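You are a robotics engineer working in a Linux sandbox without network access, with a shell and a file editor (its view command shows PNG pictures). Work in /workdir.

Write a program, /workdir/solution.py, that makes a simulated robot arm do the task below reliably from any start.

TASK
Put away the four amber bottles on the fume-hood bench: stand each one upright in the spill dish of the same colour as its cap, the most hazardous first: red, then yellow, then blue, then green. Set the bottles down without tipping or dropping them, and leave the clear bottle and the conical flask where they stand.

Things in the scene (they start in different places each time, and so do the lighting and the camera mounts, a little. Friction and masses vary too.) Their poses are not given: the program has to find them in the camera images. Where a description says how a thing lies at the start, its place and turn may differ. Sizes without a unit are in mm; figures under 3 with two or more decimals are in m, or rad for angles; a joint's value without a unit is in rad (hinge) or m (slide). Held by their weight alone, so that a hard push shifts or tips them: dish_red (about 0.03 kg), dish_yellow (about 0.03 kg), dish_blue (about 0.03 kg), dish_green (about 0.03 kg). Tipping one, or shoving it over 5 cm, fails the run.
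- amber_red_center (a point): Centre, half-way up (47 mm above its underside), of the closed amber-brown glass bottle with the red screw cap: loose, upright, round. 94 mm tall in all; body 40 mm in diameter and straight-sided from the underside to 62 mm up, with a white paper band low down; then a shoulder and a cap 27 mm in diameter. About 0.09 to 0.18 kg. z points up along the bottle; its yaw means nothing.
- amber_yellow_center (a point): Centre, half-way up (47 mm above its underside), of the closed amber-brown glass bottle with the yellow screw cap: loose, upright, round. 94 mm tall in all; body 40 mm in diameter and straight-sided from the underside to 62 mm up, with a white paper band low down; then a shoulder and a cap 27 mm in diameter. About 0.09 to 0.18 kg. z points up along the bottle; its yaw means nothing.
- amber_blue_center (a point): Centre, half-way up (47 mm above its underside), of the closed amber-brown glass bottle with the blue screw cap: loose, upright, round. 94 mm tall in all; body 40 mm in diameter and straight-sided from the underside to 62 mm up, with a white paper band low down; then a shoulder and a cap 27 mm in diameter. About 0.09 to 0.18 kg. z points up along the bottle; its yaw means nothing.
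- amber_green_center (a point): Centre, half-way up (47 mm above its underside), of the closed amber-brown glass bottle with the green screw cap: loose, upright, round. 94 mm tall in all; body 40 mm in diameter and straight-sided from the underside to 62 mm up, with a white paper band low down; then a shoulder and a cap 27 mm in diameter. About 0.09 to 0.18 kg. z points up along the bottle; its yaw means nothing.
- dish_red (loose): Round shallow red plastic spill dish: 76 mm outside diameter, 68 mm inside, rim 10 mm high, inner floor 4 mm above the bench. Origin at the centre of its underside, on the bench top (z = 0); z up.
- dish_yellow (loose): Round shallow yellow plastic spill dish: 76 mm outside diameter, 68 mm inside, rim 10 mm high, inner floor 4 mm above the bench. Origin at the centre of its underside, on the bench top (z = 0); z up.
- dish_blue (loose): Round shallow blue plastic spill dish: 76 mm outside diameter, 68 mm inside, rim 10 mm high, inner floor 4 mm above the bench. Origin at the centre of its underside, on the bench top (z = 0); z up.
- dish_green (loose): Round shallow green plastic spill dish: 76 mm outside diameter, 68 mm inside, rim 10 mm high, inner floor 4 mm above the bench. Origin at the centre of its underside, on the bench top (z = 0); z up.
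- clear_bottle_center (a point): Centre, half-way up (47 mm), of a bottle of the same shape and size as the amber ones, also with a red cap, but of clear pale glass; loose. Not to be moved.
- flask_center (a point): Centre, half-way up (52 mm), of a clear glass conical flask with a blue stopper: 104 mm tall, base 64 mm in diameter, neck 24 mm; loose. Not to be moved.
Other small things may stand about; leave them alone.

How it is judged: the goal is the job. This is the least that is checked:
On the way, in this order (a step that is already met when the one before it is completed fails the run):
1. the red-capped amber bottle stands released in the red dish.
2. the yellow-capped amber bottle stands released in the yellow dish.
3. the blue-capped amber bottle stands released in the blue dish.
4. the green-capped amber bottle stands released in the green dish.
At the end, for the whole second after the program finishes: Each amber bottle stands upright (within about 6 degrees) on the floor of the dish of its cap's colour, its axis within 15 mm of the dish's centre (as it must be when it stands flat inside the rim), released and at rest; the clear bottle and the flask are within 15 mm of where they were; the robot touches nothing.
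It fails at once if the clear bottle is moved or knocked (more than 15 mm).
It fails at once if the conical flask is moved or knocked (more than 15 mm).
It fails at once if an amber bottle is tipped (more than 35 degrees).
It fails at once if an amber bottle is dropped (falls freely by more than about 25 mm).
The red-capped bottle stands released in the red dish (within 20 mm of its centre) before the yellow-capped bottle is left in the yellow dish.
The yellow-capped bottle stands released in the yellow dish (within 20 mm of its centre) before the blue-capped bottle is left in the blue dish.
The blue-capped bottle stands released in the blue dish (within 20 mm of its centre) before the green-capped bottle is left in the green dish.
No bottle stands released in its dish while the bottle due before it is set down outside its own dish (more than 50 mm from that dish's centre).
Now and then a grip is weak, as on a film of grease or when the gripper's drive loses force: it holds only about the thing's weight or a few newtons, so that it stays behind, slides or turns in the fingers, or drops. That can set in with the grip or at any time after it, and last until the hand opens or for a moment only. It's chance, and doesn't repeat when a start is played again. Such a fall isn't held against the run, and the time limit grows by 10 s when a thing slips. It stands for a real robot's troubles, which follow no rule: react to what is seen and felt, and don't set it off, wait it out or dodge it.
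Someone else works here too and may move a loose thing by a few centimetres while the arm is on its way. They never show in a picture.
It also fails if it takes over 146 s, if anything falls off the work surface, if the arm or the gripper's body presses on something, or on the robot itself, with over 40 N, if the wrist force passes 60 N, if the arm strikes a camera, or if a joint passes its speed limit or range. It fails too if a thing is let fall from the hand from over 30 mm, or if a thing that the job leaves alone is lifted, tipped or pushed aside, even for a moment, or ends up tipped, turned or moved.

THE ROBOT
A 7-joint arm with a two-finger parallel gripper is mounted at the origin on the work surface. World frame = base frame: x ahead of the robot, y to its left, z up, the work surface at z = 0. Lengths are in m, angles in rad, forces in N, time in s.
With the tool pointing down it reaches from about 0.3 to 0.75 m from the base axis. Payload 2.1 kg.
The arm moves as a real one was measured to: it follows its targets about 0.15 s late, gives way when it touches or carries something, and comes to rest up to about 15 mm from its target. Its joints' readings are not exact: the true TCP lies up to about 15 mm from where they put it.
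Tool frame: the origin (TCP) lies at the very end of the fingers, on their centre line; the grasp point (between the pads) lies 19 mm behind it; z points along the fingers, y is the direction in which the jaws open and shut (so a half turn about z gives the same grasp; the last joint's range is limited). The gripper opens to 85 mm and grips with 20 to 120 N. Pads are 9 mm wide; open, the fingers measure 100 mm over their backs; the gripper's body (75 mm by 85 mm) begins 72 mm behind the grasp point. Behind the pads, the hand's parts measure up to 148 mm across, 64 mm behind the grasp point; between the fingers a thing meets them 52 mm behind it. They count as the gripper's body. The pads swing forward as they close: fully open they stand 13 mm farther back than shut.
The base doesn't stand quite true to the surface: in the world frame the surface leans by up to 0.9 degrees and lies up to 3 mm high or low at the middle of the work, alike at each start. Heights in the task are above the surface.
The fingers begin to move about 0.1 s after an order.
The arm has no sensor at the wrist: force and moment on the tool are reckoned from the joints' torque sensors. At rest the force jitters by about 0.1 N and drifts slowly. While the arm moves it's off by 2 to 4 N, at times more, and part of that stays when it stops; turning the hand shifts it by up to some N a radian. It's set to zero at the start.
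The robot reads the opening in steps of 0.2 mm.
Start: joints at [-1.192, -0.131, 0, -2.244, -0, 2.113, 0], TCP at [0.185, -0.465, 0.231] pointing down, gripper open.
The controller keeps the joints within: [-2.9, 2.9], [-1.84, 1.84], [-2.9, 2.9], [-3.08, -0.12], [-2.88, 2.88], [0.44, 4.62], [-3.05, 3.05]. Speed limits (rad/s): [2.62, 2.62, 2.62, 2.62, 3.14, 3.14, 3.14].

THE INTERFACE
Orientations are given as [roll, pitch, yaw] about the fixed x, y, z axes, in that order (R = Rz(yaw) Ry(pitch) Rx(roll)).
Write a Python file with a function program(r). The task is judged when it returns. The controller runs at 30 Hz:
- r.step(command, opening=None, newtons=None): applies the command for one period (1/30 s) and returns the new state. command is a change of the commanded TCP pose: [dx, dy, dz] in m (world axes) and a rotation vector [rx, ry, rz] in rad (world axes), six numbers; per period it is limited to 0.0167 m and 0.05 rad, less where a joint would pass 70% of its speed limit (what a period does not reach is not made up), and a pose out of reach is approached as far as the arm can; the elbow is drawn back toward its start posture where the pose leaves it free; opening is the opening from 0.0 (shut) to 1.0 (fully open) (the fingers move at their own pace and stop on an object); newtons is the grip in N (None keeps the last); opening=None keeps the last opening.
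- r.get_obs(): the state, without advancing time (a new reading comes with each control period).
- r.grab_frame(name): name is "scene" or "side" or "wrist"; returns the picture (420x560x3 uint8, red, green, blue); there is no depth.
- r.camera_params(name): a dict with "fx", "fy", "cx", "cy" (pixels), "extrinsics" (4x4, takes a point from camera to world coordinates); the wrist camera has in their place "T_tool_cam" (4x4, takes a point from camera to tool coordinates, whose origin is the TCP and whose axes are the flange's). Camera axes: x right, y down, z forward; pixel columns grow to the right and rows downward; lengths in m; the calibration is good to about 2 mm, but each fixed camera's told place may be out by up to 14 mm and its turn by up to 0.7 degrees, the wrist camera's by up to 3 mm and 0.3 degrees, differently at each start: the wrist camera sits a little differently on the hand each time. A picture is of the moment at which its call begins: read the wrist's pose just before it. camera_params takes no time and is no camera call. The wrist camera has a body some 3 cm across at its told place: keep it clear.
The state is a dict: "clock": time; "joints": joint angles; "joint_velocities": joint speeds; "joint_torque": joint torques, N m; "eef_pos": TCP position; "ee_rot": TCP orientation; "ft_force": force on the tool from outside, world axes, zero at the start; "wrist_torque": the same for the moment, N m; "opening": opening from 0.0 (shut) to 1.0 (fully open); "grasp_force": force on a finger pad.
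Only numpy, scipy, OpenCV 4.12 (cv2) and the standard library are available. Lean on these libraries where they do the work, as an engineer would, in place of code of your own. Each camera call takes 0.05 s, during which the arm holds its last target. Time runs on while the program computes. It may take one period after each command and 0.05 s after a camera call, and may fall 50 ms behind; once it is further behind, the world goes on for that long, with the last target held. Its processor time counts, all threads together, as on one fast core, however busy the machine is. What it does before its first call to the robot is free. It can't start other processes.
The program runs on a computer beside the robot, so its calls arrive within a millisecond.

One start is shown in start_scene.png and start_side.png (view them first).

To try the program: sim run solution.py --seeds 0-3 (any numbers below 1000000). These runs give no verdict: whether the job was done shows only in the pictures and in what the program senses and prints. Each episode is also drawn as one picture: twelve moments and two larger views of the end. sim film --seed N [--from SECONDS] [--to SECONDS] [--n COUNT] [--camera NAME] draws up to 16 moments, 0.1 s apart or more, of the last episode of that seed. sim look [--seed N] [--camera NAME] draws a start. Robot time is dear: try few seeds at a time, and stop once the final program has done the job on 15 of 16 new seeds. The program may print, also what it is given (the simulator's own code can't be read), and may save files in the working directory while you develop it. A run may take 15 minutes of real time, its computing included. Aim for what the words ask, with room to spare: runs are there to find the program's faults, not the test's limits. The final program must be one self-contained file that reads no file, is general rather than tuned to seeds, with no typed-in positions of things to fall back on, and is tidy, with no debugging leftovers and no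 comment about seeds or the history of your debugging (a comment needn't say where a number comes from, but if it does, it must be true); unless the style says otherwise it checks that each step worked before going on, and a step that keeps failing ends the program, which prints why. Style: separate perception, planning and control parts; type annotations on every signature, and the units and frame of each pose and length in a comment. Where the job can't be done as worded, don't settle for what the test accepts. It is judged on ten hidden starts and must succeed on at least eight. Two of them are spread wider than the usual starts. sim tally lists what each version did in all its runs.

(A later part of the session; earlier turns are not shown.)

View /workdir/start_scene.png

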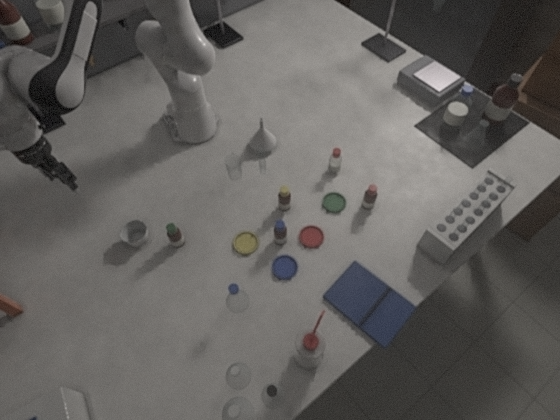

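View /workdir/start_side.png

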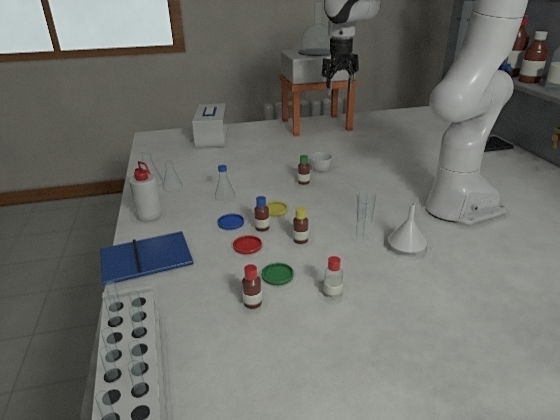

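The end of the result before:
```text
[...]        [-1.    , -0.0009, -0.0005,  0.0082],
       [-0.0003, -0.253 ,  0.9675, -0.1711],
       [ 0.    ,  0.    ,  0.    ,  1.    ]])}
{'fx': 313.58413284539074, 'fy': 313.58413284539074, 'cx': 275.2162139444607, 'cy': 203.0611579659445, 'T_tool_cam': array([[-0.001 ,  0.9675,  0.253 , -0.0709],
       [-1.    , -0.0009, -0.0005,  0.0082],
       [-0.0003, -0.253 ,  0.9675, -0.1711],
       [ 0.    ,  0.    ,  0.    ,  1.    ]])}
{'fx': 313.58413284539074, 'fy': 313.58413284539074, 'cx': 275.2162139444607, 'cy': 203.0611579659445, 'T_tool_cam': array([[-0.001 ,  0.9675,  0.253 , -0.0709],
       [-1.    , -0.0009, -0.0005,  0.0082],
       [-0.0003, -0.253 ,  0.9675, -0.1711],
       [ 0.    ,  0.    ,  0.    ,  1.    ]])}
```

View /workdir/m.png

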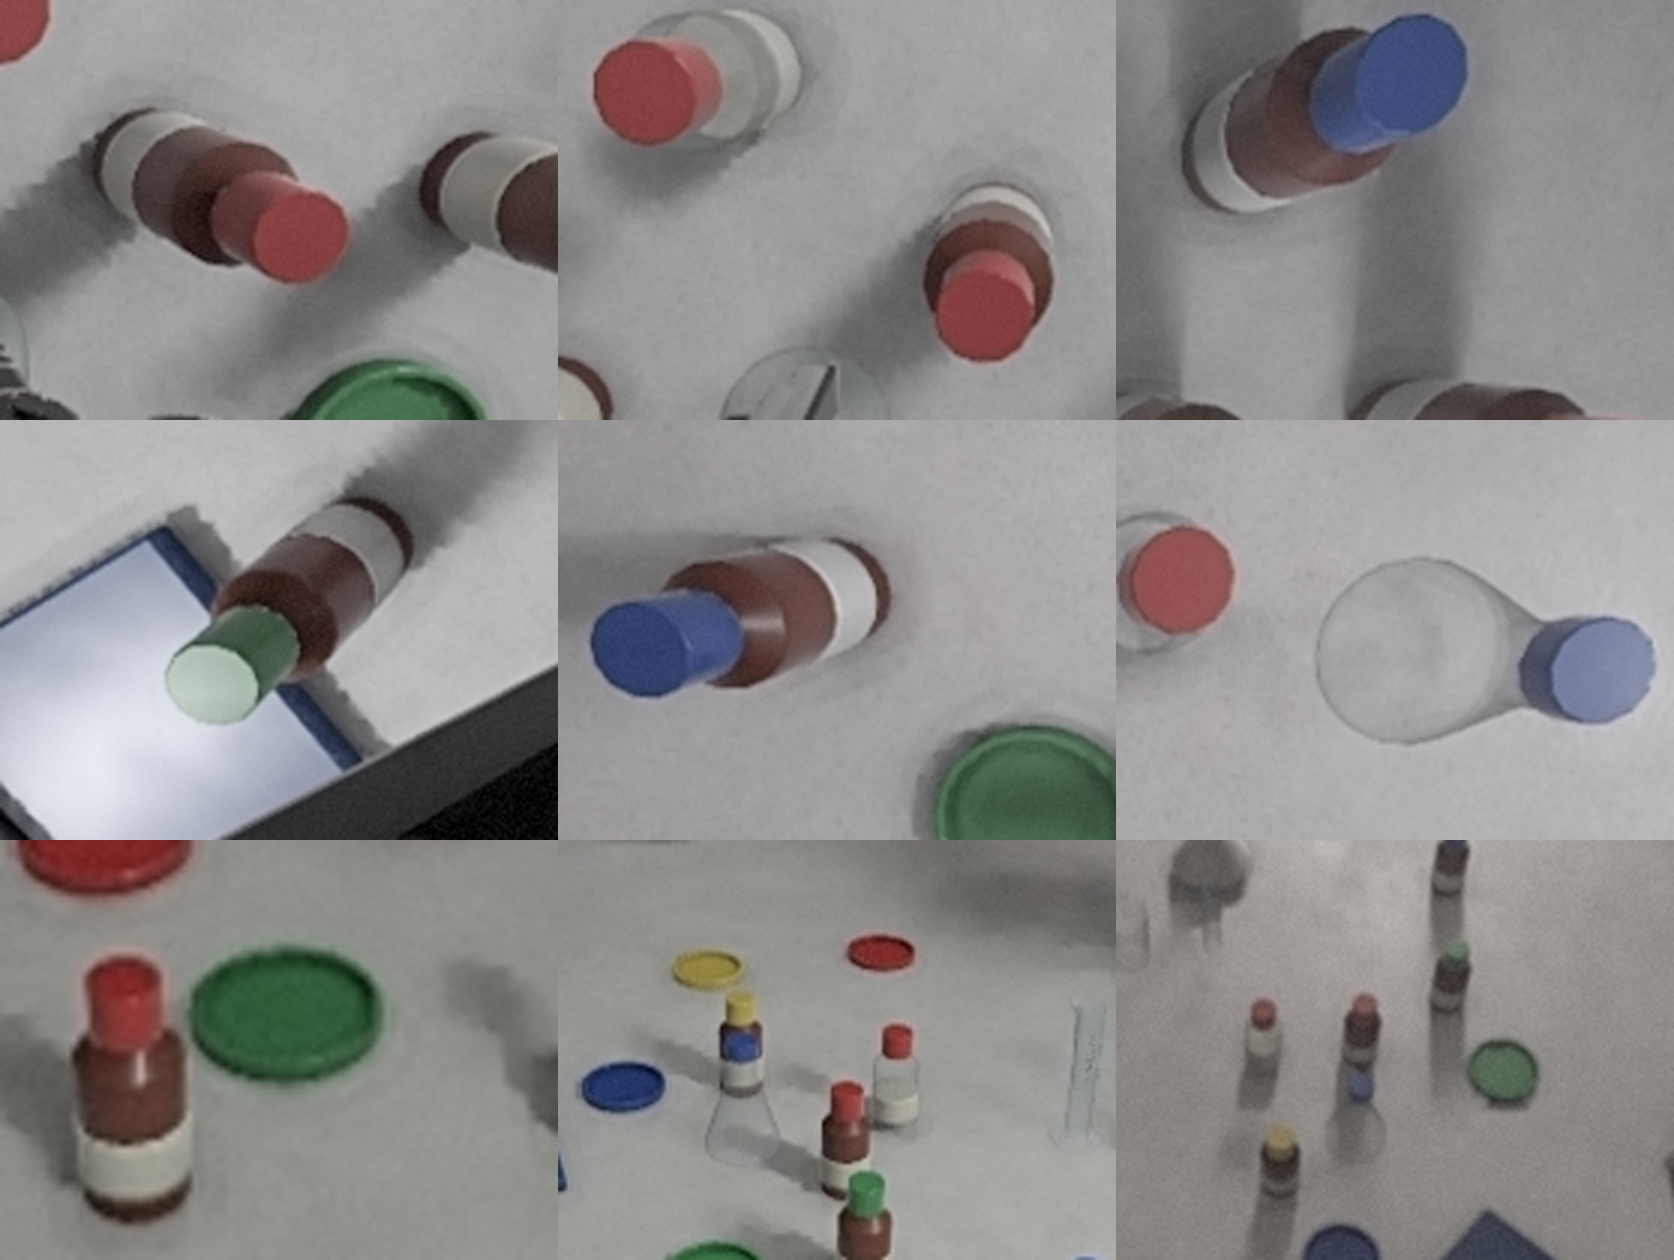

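```bash
cd /workdir; for s in $(seq 10 21); do sim look --seed $s --camera side; done >/dev/null; python3 -c "
import cv2,numpy as np,pickle,glob,os
np.set_printoptions(precision=1,suppress=True,linewidth=200)
L=sorted(glob.glob('pics/look_*'),key=os.path.getmtime)[-12:]
a=[cv2.imread(f)[90:370,60:520] for f in L]
cv2.imwrite('m0.png',np.vstack([np.hstack(a[i:i+3]) for i in (0,3,6,9)]))
fs=sorted(glob.glob('data/probe*'))
D=[pickle.load(open(f,'rb')) for f in fs]
out=[]
for k,i,x,y in [(0,9,370,150),(0,8,120,130),(1,8,374,70),(2,10,100,130)]:
  im=D[k]['frames'][i][3].astype(np.float32); w=np.median(im[:240].reshape(-1,3),0); print(w); n=cv2.GaussianBlur(im/w,(0,0),.8)[y:y+140,x:x+186]
  R,G,B=n[...,0],n[...,1],n[...,2]
  row=[n[...,::-1]*150,*[np.dstack([v]*3) for v in ((R-G)*350,128+(G-B)/np.maximum(R-G,.1)*350,(R-G+3*(B-G))*350)]]
  out.append(np.hstack([cv2.resize(np.clip(v,0,255).astype(np.uint8),None,fx=2.3,fy=2.3) for v in row]))
cv2.imwrite('m1.png',np.vstack(out))
P=D[0]['frames'][3][2];T=np.linalg.inv(P['T_tool_cam'])
out=[]
for k in range(3):
  row=[]
  for i,pts in ((8,[(sx*.0045,sy*.0425,z) for sx in(-1,1) for sy in(-1,1) for z in(-.013,-.05)]),(10,[(-.0045,0,0),(.0045,0,0),(0,0,-.038)])):
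    im=cv2.resize(D[k]['frames'][i][3][225:345,160:430,::-1],None,fx=3,fy=3,interpolation=cv2.INTER_CUBIC)
    for p in pts:
      c=T[:3,:3]@p+T[:3,3];u=P['fx']*c[0]/c[2]+P['cx'];v=P['fy']*c[1]/c[2]+P['cy'];cv2.circle(im,(int((u-160+.5)*3),int((v-225+.5)*3)),2,(0,0,255),-1)
    row.append(im)
  out.append(np.hstack(row))
cv2.imwrite('m2.png',np.vstack(out))
"
```

View /workdir/m0.png

View /workdir/m1.png

View /workdir/m2.png

```text
[160. 160. 160.]
[156. 156. 156.]
[149. 149. 150.]
[169. 166. 167.]
```

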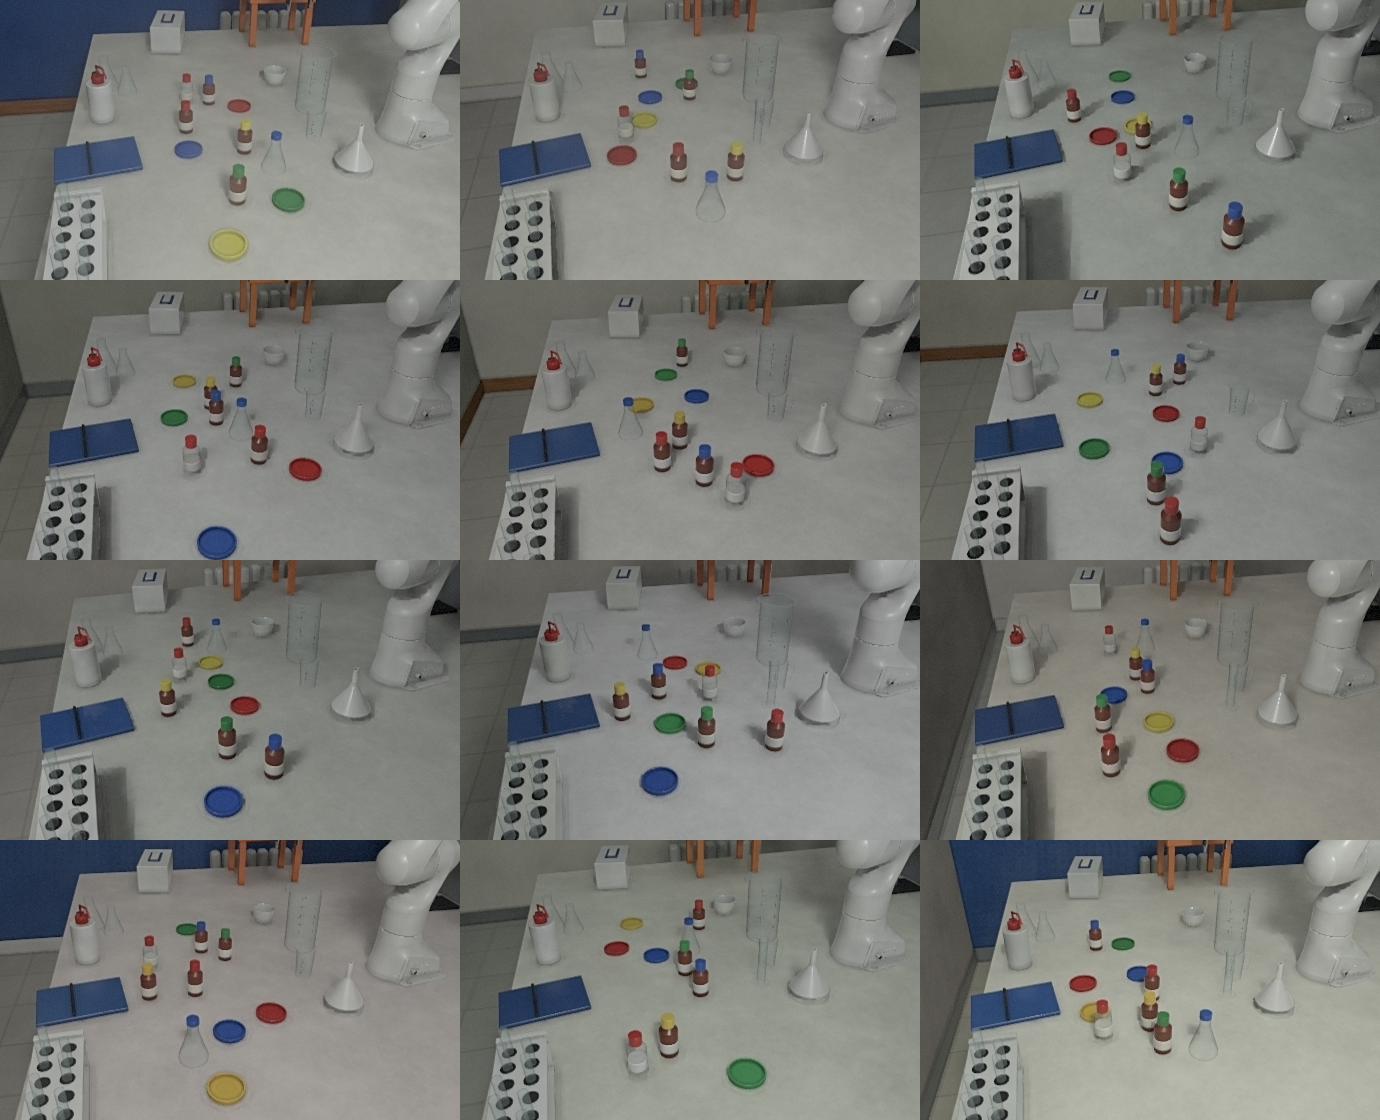

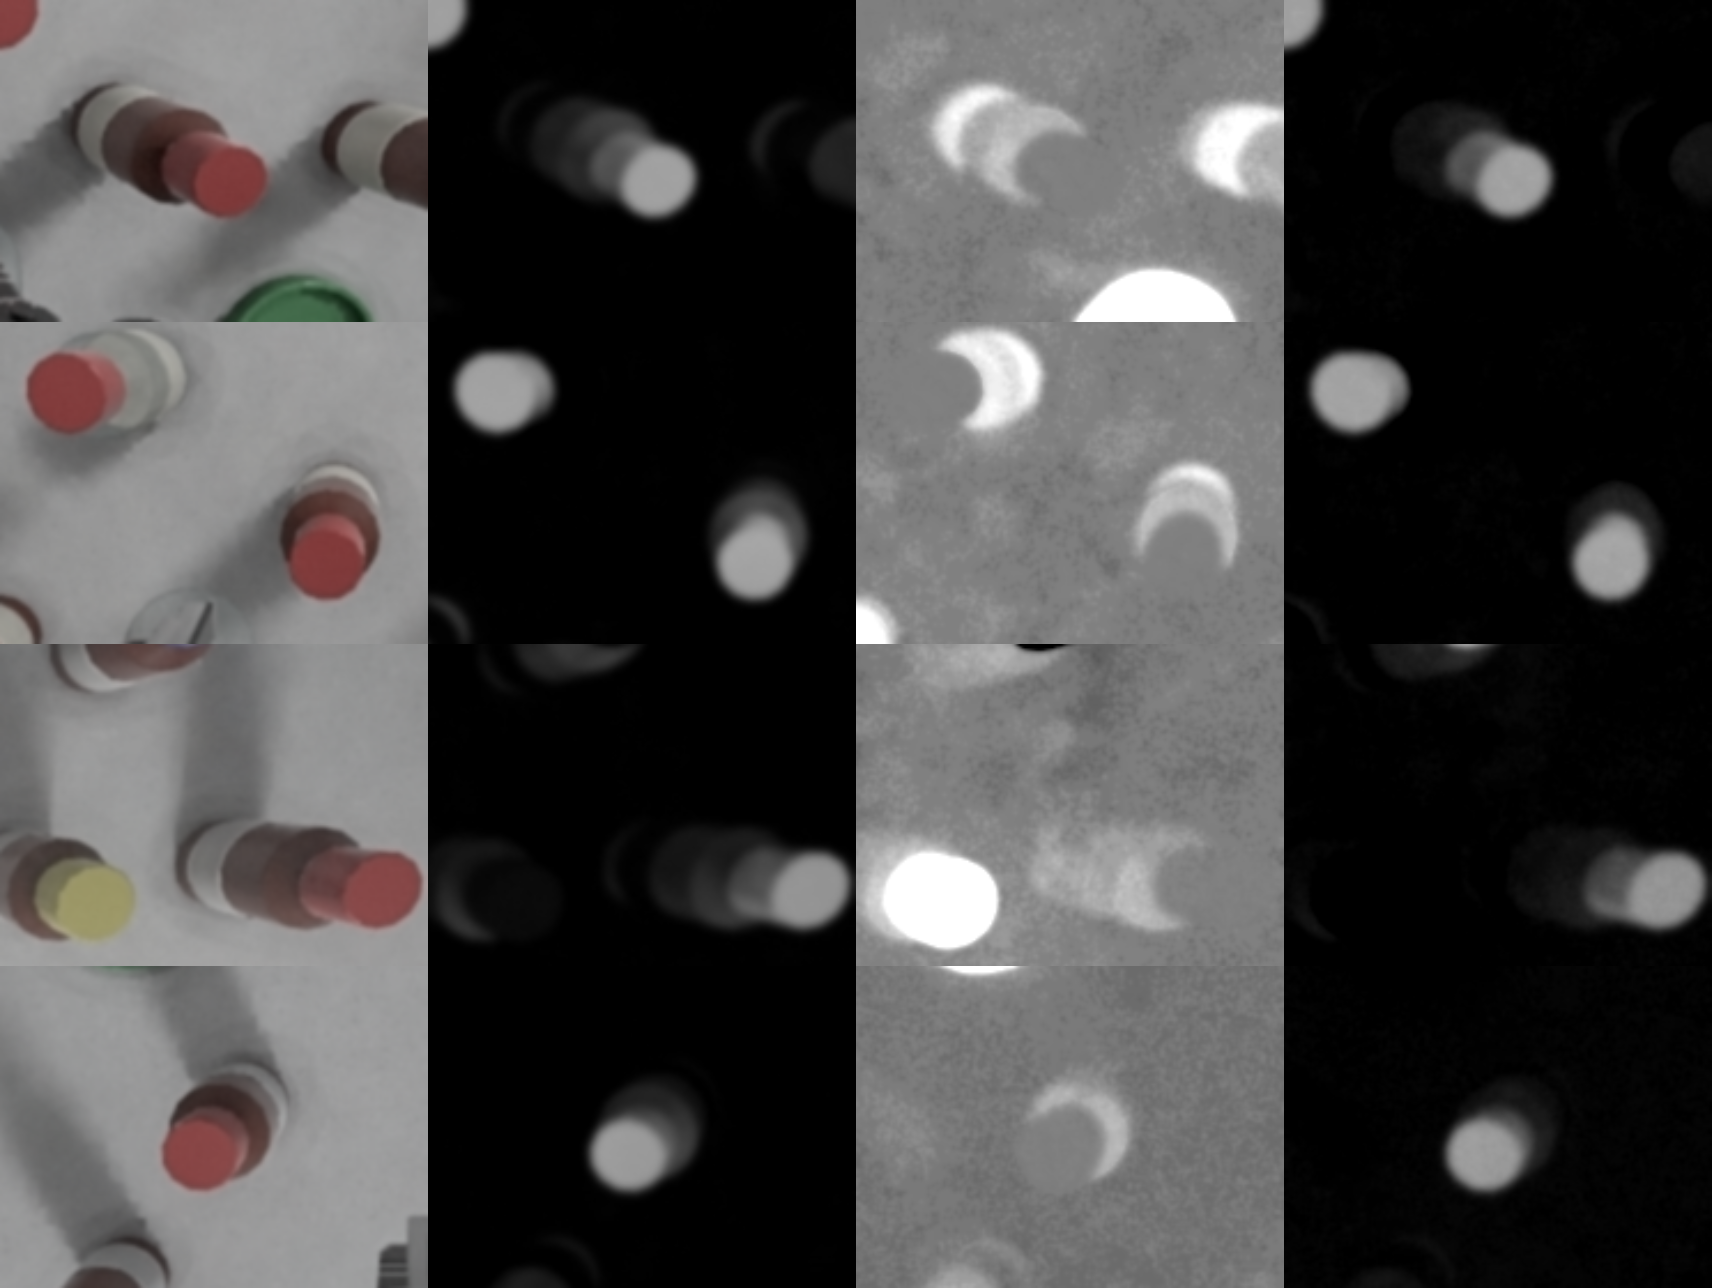

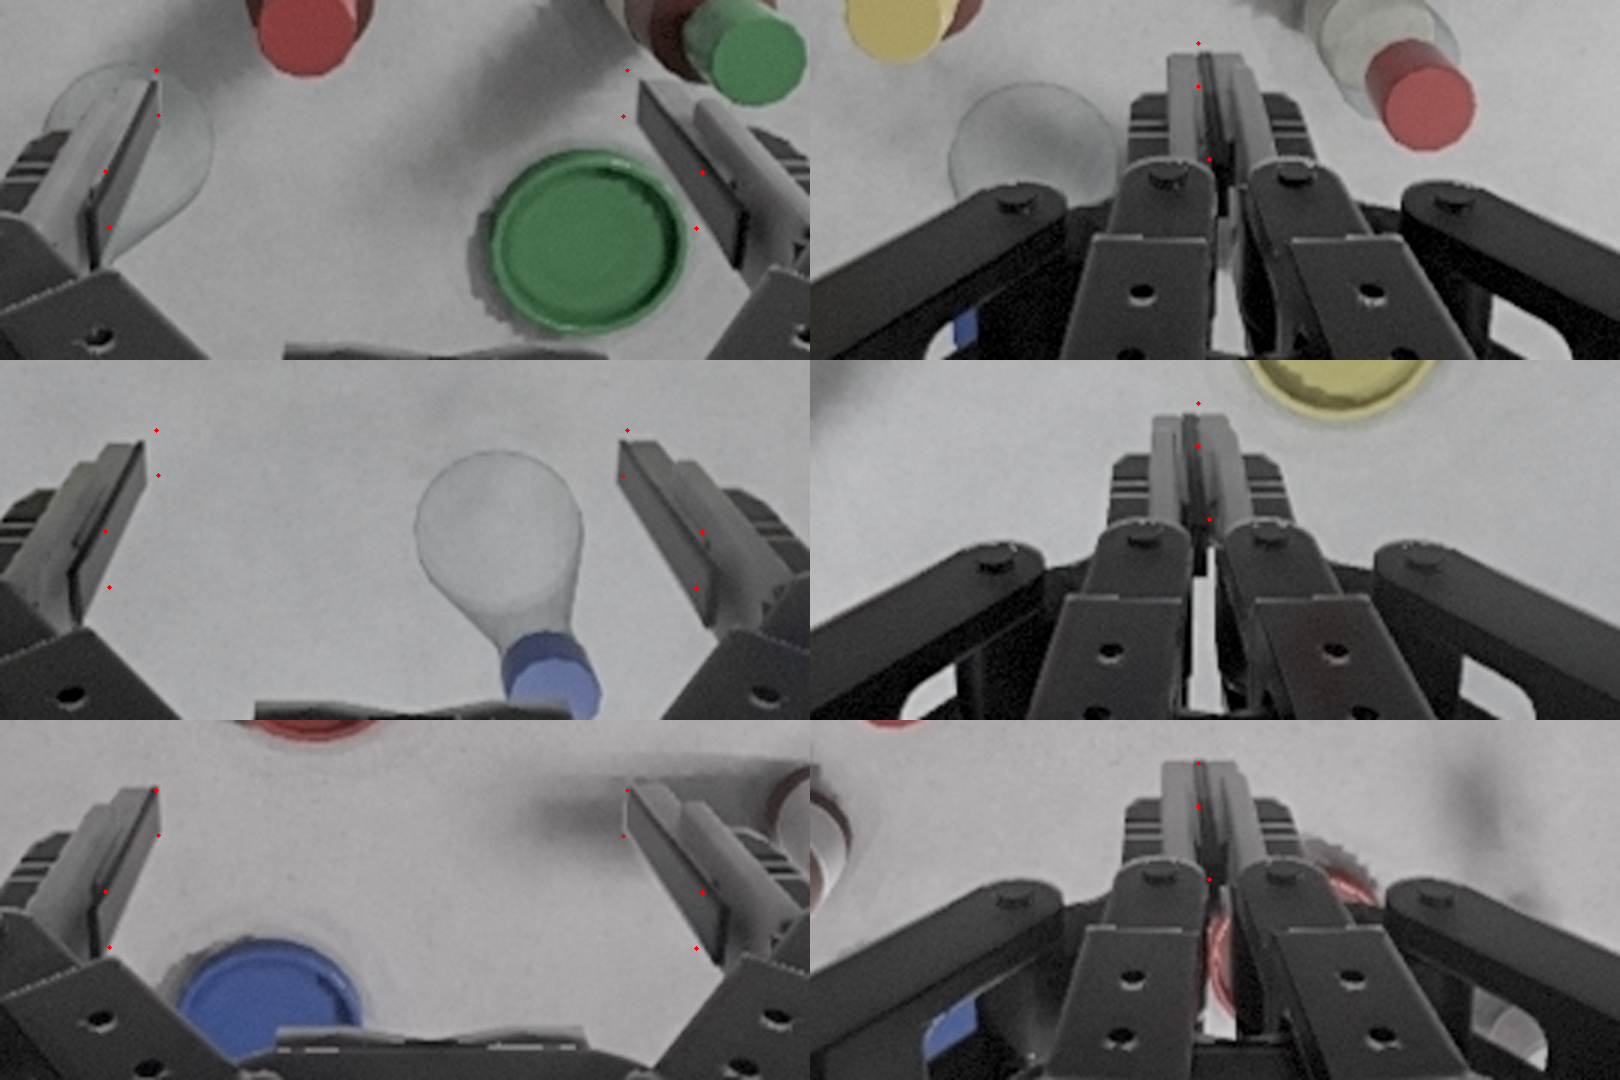

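```bash
cd /workdir; cat > perc.py <<'E'
"""Stand four amber bottles in the spill dishes of their cap colours, most hazardous first.

Units: m, rad, s, N; picture positions in px (column, row).
Frames: "world" is the base frame as the joint readings give it; "tool" has its origin at
the TCP, z along the fingers and y along the jaws' travel. The place of a thing is the
centre of its underside, in the world frame.
"""
from __future__ import annotations

from collections import deque
from dataclasses import dataclass, field
from typing import Any, Callable, Iterable

import cv2
import numpy as np
from scipy import ndimage, optimize, sparse
from scipy.sparse import csgraph
from scipy.spatial import ConvexHull
from scipy.spatial.transform import Rotation

Array = np.ndarray
cv2.setNumThreads(1)

ORDER = ("red", "yellow", "blue", "green")


class StepFailed(Exception):
    """A step did not work; the message says why."""


# ======================================================================================
# Perception
# ======================================================================================

@dataclass(frozen=True)
class Shape:
    """The coloured part of a thing: an upright cylinder, in m above the thing's underside."""
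    radius: float
    bottom: float
    top: float


CAP = Shape(0.0135, 0.071, 0.094)
DISH = Shape(0.038, 0.0, 0.010)

# Hue range (degrees) of each colour, and the RGB weights that measure its strength.
HUES = {"red": (-25.0, 5.0), "yellow": (35.0, 75.0), "blue": (200.0, 250.0),
        "green": (100.0, 165.0), "amber": (5.0, 28.0)}
WEIGHTS = {"red": (1.0, -3.0, 2.0), "yellow": (0.0, 1.0, -1.0), "blue": (-1.0, 0.0, 1.0),
           "green": (-1.0, 1.0, 0.0)}
MIN_CHROMA = 0.08  # share of the bench's brightness


def sample(image: Array, pixels: Array) -> Array:
    """Interpolated values of a one-channel image at pixels (..., 2) px."""
    return ndimage.map_coordinates(image, [pixels[..., 1], pixels[..., 0]], order=1, mode="nearest")


@dataclass
class Camera:
    """A pinhole camera: focal lengths and centre in px; pose (4x4, m) from camera to outer frame."""
    focal: Array
    centre: Array
    pose: Array

    def project(self, points: Array) -> Array:
        """Points (..., 3) m in the outer frame to px."""
        local = (points - self.pose[:3, 3]) @ self.pose[:3, :3]
        return local[..., :2] / local[..., 2:] * self.focal + self.centre

    def on_level(self, pixels: Array, z: float) -> Array:
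        """Outer-frame xy (m) at which the rays through pixels (..., 2) reach height z (m)."""
        flat = (pixels - self.centre) / self.focal
        rays = flat @ self.pose[:3, :2].T + self.pose[:3, 2]
        return self.pose[:2, 3] + rays[..., :2] / rays[..., 2:] * (z - self.pose[2, 3])


class View:
    """A wrist picture with its camera (world frame), white-balanced so that the bench is 1."""

    def __init__(self, picture: Array, camera: Camera) -> None:
        self.picture = picture
        self.camera = camera
        white = np.median(picture[:240:6, ::6].reshape(-1, 3), axis=0)
        self.rgb = cv2.GaussianBlur(cv2.divide(picture, (*white, 1.0), dtype=cv2.CV_32F), (3, 3), 0.7)
        hue, saturation, value = cv2.split(cv2.cvtColor(self.rgb, cv2.COLOR_RGB2HSV))
        self.hue = np.where(hue > 300.0, hue - 360.0, hue)
        self.coloured = saturation * value > MIN_CHROMA

    def mask(self, colour: str) -> Array:
        """1 where the picture has this colour, else 0."""
        low, high = HUES[colour]
        raw = (self.coloured & (self.hue > low) & (self.hue <= high)).astype(np.uint8)
        return cv2.morphologyEx(raw, cv2.MORPH_OPEN, np.ones((3, 3), np.uint8))

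    def outline(self, colour: str) -> tuple[Array, Array]:
        """Sub-pixel edge points (n, 2) px of this colour's patches, and their outward unit normals."""
        contours, _ = cv2.findContours(self.mask(colour), cv2.RETR_EXTERNAL, cv2.CHAIN_APPROX_NONE)
        curves = [c[:, 0].astype(float) for c in contours if len(c) >= 25]
        if not curves:
            return np.empty((0, 2)), np.empty((0, 2))
        points = np.vstack(curves)
        along = np.vstack([ndimage.gaussian_filter1d(c, 3.0, 0, order=1, mode="wrap") for c in curves])
        normals = np.c_[-along[:, 1], along[:, 0]]
        normals /= np.linalg.norm(normals, axis=1, keepdims=True) + 1e-9
        strength = cv2.transform(self.rgb, np.array([WEIGHTS[colour]], np.float32))
        offsets = np.arange(-4.0, 3.1, 0.5)
        profile = sample(strength, points[:, None] + offsets[:, None] * normals[:, None])
        fall = np.maximum(-np.diff(profile, axis=1), 0.0) ** 2 + 1e-12
        shift = fall @ (offsets[1:] - 0.25) / fall.sum(axis=1)
        inside = ((points > 2) & (points < np.array(self.hue.shape[::-1]) - 3)).all(axis=1)
        return (points + shift[:, None] * normals)[inside], normals[inside]


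@dataclass
class Sighting:
    """A cap or dish found in one view."""
    place: Array    # (3,) m, world
    support: float  # share of its outline that was seen


def axis_offsets(camera: Camera, pixels: Array, shape: Shape, place: Array) -> Array:
    """Shortest level vectors (n, 2) m from the axis of a shape at place (m, world) to the pixels' rays."""
    top = camera.on_level(pixels, place[2] + shape.top) - place[:2]
    run = camera.on_level(pixels, place[2] + shape.bottom) - place[:2] - top
    share = np.clip(-(top * run).sum(axis=1) / ((run * run).sum(axis=1) + 1e-12), 0.0, 1.0)
    return top + share[:, None] * run


def fit_outline(camera: Camera, pixels: Array, shape: Shape, start: Array, z_spread: float) -> Sighting:
    """Fit a shape's silhouette to edge pixels, from start (m, world) whose z is good to z_spread (m)."""
    pixel_size = (camera.pose[2, 3] - start[2] - shape.top) / camera.focal[0]

    def misfit(place: Array) -> Array:
        gaps = np.linalg.norm(axis_offsets(camera, pixels, shape, place), axis=1) - shape.radius
        return np.r_[gaps / pixel_size, np.full(16, 0.5 * (place[2] - start[2]) / z_spread)]

    place = optimize.least_squares(misfit, start, loss="cauchy", f_scale=0.7, x_scale=1e-3,
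                                   ftol=1e-4, max_nfev=20).x
    offsets = axis_offsets(camera, pixels, shape, place)
    good = offsets[np.abs(np.linalg.norm(offsets, axis=1) - shape.radius) < 1.2 * pixel_size + 0.0003]
    sectors = np.floor(np.arctan2(good[:, 1], good[:, 0]) / (2 * np.pi) * 24) % 24
    return Sighting(place, len(np.unique(sectors)) / 24)


def find_shapes(view: View, colour: str, shape: Shape, around: Array, reach: float,
                z_spread: float) -> list[Sighting]:
    """Shapes of one colour within reach (m, along x and y) of around (m, world), best first.

    The edge points vote for the centre of the top rim; each peak is then fitted.
    """
    camera, cell = view.camera, 0.002
    pixels, normals = view.outline(colour)
    rim = camera.on_level(pixels, around[2] + shape.top)
    along = camera.on_level(pixels + np.c_[normals[:, 1], -normals[:, 0]], around[2] + shape.top) - rim
    outward = np.c_[along[:, 1], -along[:, 0]] / (np.linalg.norm(along, axis=1, keepdims=True) + 1e-12)
    centres = rim - shape.radius * outward
    edges = np.arange(-reach, reach + cell, cell)
    votes = np.histogram2d(*(centres - around[:2]).T, bins=[edges, edges],
                           weights=np.linalg.norm(along, axis=1))[0]
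    blur = 1.0 + shape.radius / 0.04
    votes = cv2.GaussianBlur(votes, (0, 0), blur) * blur ** 2 / shape.radius
    peaks = np.argwhere((votes > 0.12) & (votes == cv2.dilate(votes, np.ones((15, 15)))))
    found = []
    for peak in peaks:
        start = np.r_[around[:2] + edges[peak] + cell / 2, around[2]]
        offsets = axis_offsets(camera, pixels, shape, start)
        distance = np.linalg.norm(offsets, axis=1)
        near = ((np.abs(distance - shape.radius) < 0.006)
                & ((offsets * outward).sum(axis=1) > 0.75 * distance))
        if near.sum() >= 20:
            found.append(fit_outline(camera, pixels[near], shape, start, z_spread))
    return sorted(found, key=lambda sighting: -sighting.support)


def amber_share(view: View, place: Array) -> float:
    """Share of amber on the shoulder and upper body, facing the camera, of a bottle at place (m, world)."""
    towards = view.camera.pose[:2, 3] - place[:2]
    angles = np.arctan2(towards[1], towards[0]) + np.linspace(-1.2, 1.2, 13)
    ring = np.c_[np.cos(angles), np.sin(angles), np.zeros_like(angles)]
    points = np.vstack([place + 0.0185 * ring + [0.0, 0.0, z] for z in (0.050, 0.056, 0.062)])
    return float(sample(view.mask("amber").astype(float), view.camera.project(points)).mean())
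E
cat > t1.py <<'E'
from perc import *
import pickle,glob,time
np.set_printoptions(precision=4,suppress=True,linewidth=200)
def mk(fr):
    n,o,P,im=fr; T=np.eye(4);T[:3,:3]=Rotation.from_euler('xyz',o['ee_rot']).as_matrix();T[:3,3]=o['eef_pos']
    return View(im,Camera(np.array([P['fx'],P['fy']]),np.array([P['cx'],P['cy']]),T@P['T_tool_cam']))
if __name__=="__main__":
 for f in sorted(glob.glob('data/probe*')):
  D=pickle.load(open(f,'rb')); rows=[]
  for i in (3,4,5,8,9,10):
    t=time.process_time();v=mk(D['frames'][i])
    for c in ORDER:
      for nm,sh in (('cap',CAP),('dish',DISH)):
        for s in find_shapes(v,c,sh,np.array([.55,0,0]),.5,.03):
          if s.support>.35: rows.append((c,nm,round(s.place[1]/.07),i,s.place,round(s.support,2),round(amber_share(v,s.place),2)))
    print(time.process_time()-t)
  for r in sorted(rows,key=lambda r:r[:4]): print(*r)
E
python3 t1.py
```

```text
0.509848452
0.48985366500000005
0.3840092099999999
0.32375950100000006
0.3892392240000002
0.3025068809999998
blue cap -1 3 [ 0.7664 -0.0813  0.0047] 0.46 0.0
blue cap -1 4 [ 0.7661 -0.05    0.0173] 0.46 0.0
blue cap -1 5 [ 0.6432 -0.0397  0.0296] 0.38 0.0
blue cap -1 9 [ 0.6036 -0.0604  0.0273] 0.42 0.23
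blue cap 0 3 [ 0.7944 -0.0228  0.0036] 0.46 0.0
blue cap 0 3 [ 0.7527 -0.006   0.0073] 0.38 0.0
blue cap 0 4 [ 0.6251  0.0276 -0.0198] 0.62 0.0
blue cap 0 5 [ 0.6383  0.0021 -0.0446] 0.92 0.0
blue cap 0 5 [ 0.8942 -0.0106 -0.    ] 0.38 0.0
blue cap 1 3 [ 0.6235  0.0412 -0.0223] 0.54 0.0
blue cap 1 4 [0.7497 0.0446 0.0229] 0.46 0.0
blue cap 1 5 [ 0.7217  0.0768 -0.0034] 0.38 0.0
blue cap 5 5 [ 0.426   0.3585 -0.0294] 1.0 0.94
blue dish -1 3 [ 0.7109 -0.0813 -0.0064] 1.0 0.0
blue dish -1 4 [ 0.712  -0.0822 -0.002 ] 0.96 0.0
blue dish -1 5 [ 0.7126 -0.0839 -0.0007] 1.0 0.0
blue dish -1 10 [ 0.708  -0.0756  0.0004] 1.0 0.0
blue dish 0 3 [ 0.8349 -0.0011  0.0079] 0.42 0.0
blue dish 1 4 [0.7928 0.0499 0.0227] 0.42 0.0
green cap 1 9 [0.5697 0.0963 0.0639] 0.42 0.0
green cap 2 3 [0.6279 0.1152 0.0179] 0.46 0.0
green cap 3 4 [0.6281 0.1757 0.0112] 0.46 0.0
green cap 3 5 [ 0.5612  0.2295 -0.0403] 1.0 1.0
green cap 3 8 [ 0.5533  0.2345 -0.0121] 1.0 0.95
green cap 4 4 [ 0.5598  0.2494 -0.0449] 0.92 1.0
green dish 3 3 [ 0.662   0.2118 -0.0172] 0.88 0.0
green dish 3 4 [ 0.6652  0.2111 -0.0181] 0.75 0.0
green dish 3 5 [0.6606 0.2026 0.0004] 1.0 0.0
green dish 3 8 [0.658  0.2071 0.0026] 1.0 0.0
green dish 3 9 [ 0.6603  0.2136 -0.0063] 0.71 0.0
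red cap -4 4 [ 0.435  -0.2628  0.018 ] 0.42 0.0
red cap 0 3 [ 0.4764  0.0324 -0.0394] 1.0 0.0
red cap 0 4 [ 0.4768  0.0157 -0.0292] 1.0 0.0
red cap 0 5 [ 0.477   0.0036 -0.0236] 1.0 0.0
red cap 0 8 [ 0.4742  0.0118 -0.007 ] 1.0 0.0
red cap 0 9 [ 0.4751  0.0253 -0.0219] 1.0 0.0
red cap 0 10 [ 0.4686  0.0262 -0.0118] 1.0 0.0
red cap 1 5 [ 0.5417  0.0962 -0.0133] 1.0 1.0
red cap 1 8 [ 0.5395  0.1016 -0.0065] 0.96 1.0
red cap 2 3 [ 0.5408  0.1127 -0.0225] 1.0 0.99
red cap 2 4 [ 0.5453  0.1092 -0.0342] 1.0 1.0
red cap 2 9 [ 0.538   0.1083 -0.0061] 1.0 1.0
red dish -5 3 [ 0.4079 -0.3208  0.0019] 1.0 0.0
red dish -5 4 [ 0.4092 -0.3224 -0.0016] 1.0 0.0
red dish -5 9 [ 0.4087 -0.3176  0.0033] 0.58 0.0
yellow cap -1 3 [ 0.6105 -0.0614 -0.0293] 1.0 1.0
yellow cap -1 4 [ 0.6066 -0.0724 -0.0131] 1.0 1.0
yellow cap -1 5 [ 0.6085 -0.0814 -0.0153] 1.0 1.0
yellow cap -1 9 [ 0.6048 -0.0665 -0.0057] 1.0 0.92
yellow cap -1 10 [ 0.6    -0.0634 -0.0044] 1.0 0.99
yellow dish -4 3 [ 0.6035 -0.3095  0.0039] 1.0 0.0
yellow dish -4 4 [ 0.6057 -0.309   0.0041] 1.0 0.0
yellow dish -4 9 [ 0.6056 -0.3061  0.0037] 1.0 0.0
0.4198108730000003
0.5147711379999995
0.4208339839999997
0.44037247900000054
0.3738787219999997
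0.5060506710000006
blue cap -4 4 [ 0.412  -0.246   0.0149] 0.38 0.0
blue cap -1 3 [ 0.7809 -0.0394  0.0027] 0.46 0.0
blue cap 0 3 [ 0.7473 -0.0229  0.007 ] 0.58 0.0
blue cap 0 10 [ 0.7269 -0.0093  0.0025] 0.54 0.21
blue cap 1 4 [0.756 0.045 0.009] 0.42 0.0
blue cap 2 5 [ 0.6415  0.167  -0.0157] 0.58 0.0
blue cap 3 3 [ 0.6389  0.1912 -0.0217] 0.54 0.0
blue cap 3 4 [ 0.638   0.1774 -0.0132] 0.58 0.0
blue cap 4 4 [ 0.3959  0.2659 -0.019 ] 1.0 0.37
blue cap 4 5 [ 0.3957  0.2602 -0.0194] 1.0 0.39
blue cap 4 8 [ 0.3932  0.2622 -0.0055] 1.0 0.18
blue dish -4 3 [ 0.4213 -0.3063  0.    ] 1.0 0.0
blue dish -4 4 [ 0.4228 -0.3093 -0.0056] 1.0 0.0
blue dish -4 9 [ 0.4218 -0.3055 -0.0019] 0.75 0.0
blue dish -1 3 [ 0.8208 -0.0561 -0.0081] 0.42 0.0
blue dish 0 4 [0.8058 0.033  0.0057] 0.58 0.0
green cap -1 4 [ 0.7514 -0.0525 -0.0405] 0.96 0.91
green cap 0 3 [ 0.754  -0.032  -0.0492] 1.0 0.05
green cap 0 10 [ 0.7388 -0.0335 -0.0173] 0.96 0.98
green dish -5 3 [ 0.5693 -0.3785 -0.0066] 1.0 0.0
green dish -5 4 [ 0.5721 -0.3835 -0.0096] 1.0 0.0
red cap -3 4 [ 0.4209 -0.1812 -0.026 ] 1.0 0.0
red cap -2 3 [ 0.4201 -0.1703 -0.02  ] 1.0 0.0
red cap -2 5 [ 0.611  -0.1157  0.0222] 0.42 0.0
red cap -2 9 [ 0.42   -0.173  -0.0098] 0.96 0.0
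red cap -2 10 [ 0.4183 -0.1659 -0.0074] 0.58 0.0
red cap -2 10 [ 0.5728 -0.1661  0.0614] 0.38 0.0
red cap -2 10 [ 0.5819 -0.1519  0.0581] 0.38 0.0
red cap -1 8 [ 0.5924 -0.1021  0.0156] 0.46 0.0
red cap 3 8 [0.4077 0.2312 0.0213] 0.46 0.0
red cap 5 4 [ 0.4974  0.335  -0.0209] 1.0 0.53
red cap 5 5 [ 0.4984  0.3279 -0.0186] 0.88 0.45
red cap 5 8 [ 0.4936  0.3305 -0.0056] 0.83 0.51
red dish -3 3 [ 0.6315 -0.1968 -0.0025] 1.0 0.0
red dish -3 4 [ 0.6346 -0.1983 -0.0036] 1.0 0.0
red dish -3 5 [ 0.636  -0.2007 -0.0055] 1.0 0.0
red dish -3 8 [ 0.6341 -0.1955 -0.0003] 0.42 0.0
red dish -3 9 [ 0.6338 -0.1948 -0.0027] 0.67 0.0
red dish -3 10 [ 0.6319 -0.1889  0.0004] 1.0 0.0
yellow cap 3 4 [ 0.4996  0.2317 -0.0185] 1.0 0.48
yellow cap 3 5 [ 0.5009  0.2257 -0.0182] 1.0 0.12
yellow cap 3 8 [ 0.4961  0.2284 -0.0047] 1.0 0.42
yellow dish 0 3 [ 0.4708 -0.0091 -0.0031] 1.0 0.0
yellow dish 0 4 [ 0.472  -0.0088  0.0072] 1.0 0.0
yellow dish 0 5 [ 0.4729 -0.0071  0.0023] 1.0 0.0
yellow dish 0 8 [ 0.4706 -0.0054  0.002 ] 1.0 0.0
yellow dish 0 9 [ 0.4698 -0.0062  0.0039] 1.0 0.0
yellow dish 0 10 [ 0.47   -0.0014  0.0008] 1.0 0.0
0.4201677359999998
0.5120412249999999
0.37854042300000046
0.4219814330000009
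0.279485360999999
0.38521681399999963
blue cap -4 3 [ 0.5148 -0.2672 -0.0295] 1.0 0.64
blue cap -4 4 [ 0.5151 -0.2757 -0.0241] 1.0 1.0
blue cap -4 9 [ 0.5136 -0.2683 -0.0124] 1.0 1.0
blue cap -1 3 [ 0.7326 -0.0887  0.0202] 0.62 0.0
blue cap -1 3 [ 0.7668 -0.041   0.0058] 0.42 0.0
blue cap -1 4 [ 0.7475 -0.0531  0.0138] 0.46 0.0
blue cap 1 4 [0.7317 0.0426 0.0186] 0.42 0.0
blue cap 1 4 [0.6442 0.0411 0.0215] 0.38 0.0
blue cap 1 5 [0.6659 0.0961 0.0008] 0.5 0.0
blue cap 1 8 [ 0.6323  0.0773 -0.0167] 0.67 0.0
blue cap 4 4 [ 0.4764  0.2934 -0.0215] 0.54 0.0
blue cap 4 5 [ 0.4801  0.2914 -0.0476] 1.0 0.0
blue cap 4 8 [ 0.4734  0.2869 -0.0033] 0.54 0.0
blue dish 1 3 [ 0.692   0.0825 -0.0188] 0.83 0.0
blue dish 1 4 [ 0.6901  0.0763 -0.0057] 1.0 0.0
blue dish 1 5 [ 0.6915  0.0758 -0.0048] 0.67 0.0
blue dish 1 8 [0.6858 0.08   0.0044] 0.46 0.0
green cap -2 9 [ 0.548  -0.1486  0.0439] 0.5 0.0
green cap -2 10 [ 0.5634 -0.1529  0.0622] 0.38 0.0
green cap -1 5 [ 0.712  -0.044  -0.0386] 1.0 1.0
green cap 0 4 [ 0.7119 -0.0272 -0.0425] 0.88 0.81
green cap 0 8 [ 0.7057 -0.0327 -0.0174] 0.75 0.0
green cap 0 10 [ 0.6998 -0.0125 -0.0198] 1.0 1.0
green dish -3 3 [ 0.6045 -0.1965 -0.0115] 1.0 0.0
green dish -3 4 [ 0.6061 -0.1984 -0.0087] 1.0 0.0
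green dish -3 5 [ 0.6082 -0.2021 -0.012 ] 0.92 0.0
green dish -3 8 [ 0.6081 -0.1984 -0.0086] 0.42 0.0
green dish -3 9 [ 0.6056 -0.1949 -0.0077] 0.83 0.0
green dish -3 10 [ 0.6026 -0.1914 -0.0039] 1.0 0.0
red cap -3 4 [ 0.8765 -0.2214  0.0459] 0.42 0.0
red cap -1 3 [ 0.6035 -0.0767 -0.0307] 0.92 0.7
red cap -1 4 [ 0.6047 -0.0875 -0.0272] 0.96 1.0
red cap -1 8 [ 0.6026 -0.0906 -0.0131] 1.0 1.0
red cap -1 9 [ 0.622  -0.0812 -0.0511] 0.38 0.62
red cap -1 10 [ 0.5966 -0.0769 -0.0113] 1.0 0.81
red cap 0 3 [0.5198 0.0223 0.039 ] 0.38 0.0
red cap 2 5 [ 0.4511  0.1716 -0.0188] 1.0 0.0
red cap 3 4 [ 0.4501  0.185  -0.0355] 0.92 0.0
red cap 3 8 [ 0.4477  0.1799 -0.0215] 1.0 0.0
red dish 1 3 [ 0.5265  0.1021 -0.0148] 1.0 0.0
red dish 1 4 [ 0.5271  0.0985 -0.0047] 1.0 0.0
red dish 1 5 [0.5273 0.0996 0.001 ] 1.0 0.0
red dish 1 8 [0.5247 0.1018 0.0017] 1.0 0.0
red dish 1 9 [ 0.5252  0.1034 -0.0055] 1.0 0.0
red dish 1 10 [0.5232 0.1012 0.0008] 0.38 0.0
yellow cap 4 4 [ 0.6078  0.3081 -0.0263] 1.0 0.73
yellow cap 4 5 [ 0.6161  0.3044 -0.0395] 1.0 0.86
yellow dish -6 3 [ 0.4286 -0.4053 -0.0024] 1.0 0.0
yellow dish -6 4 [ 0.4304 -0.4054 -0.003 ] 0.67 0.0
```

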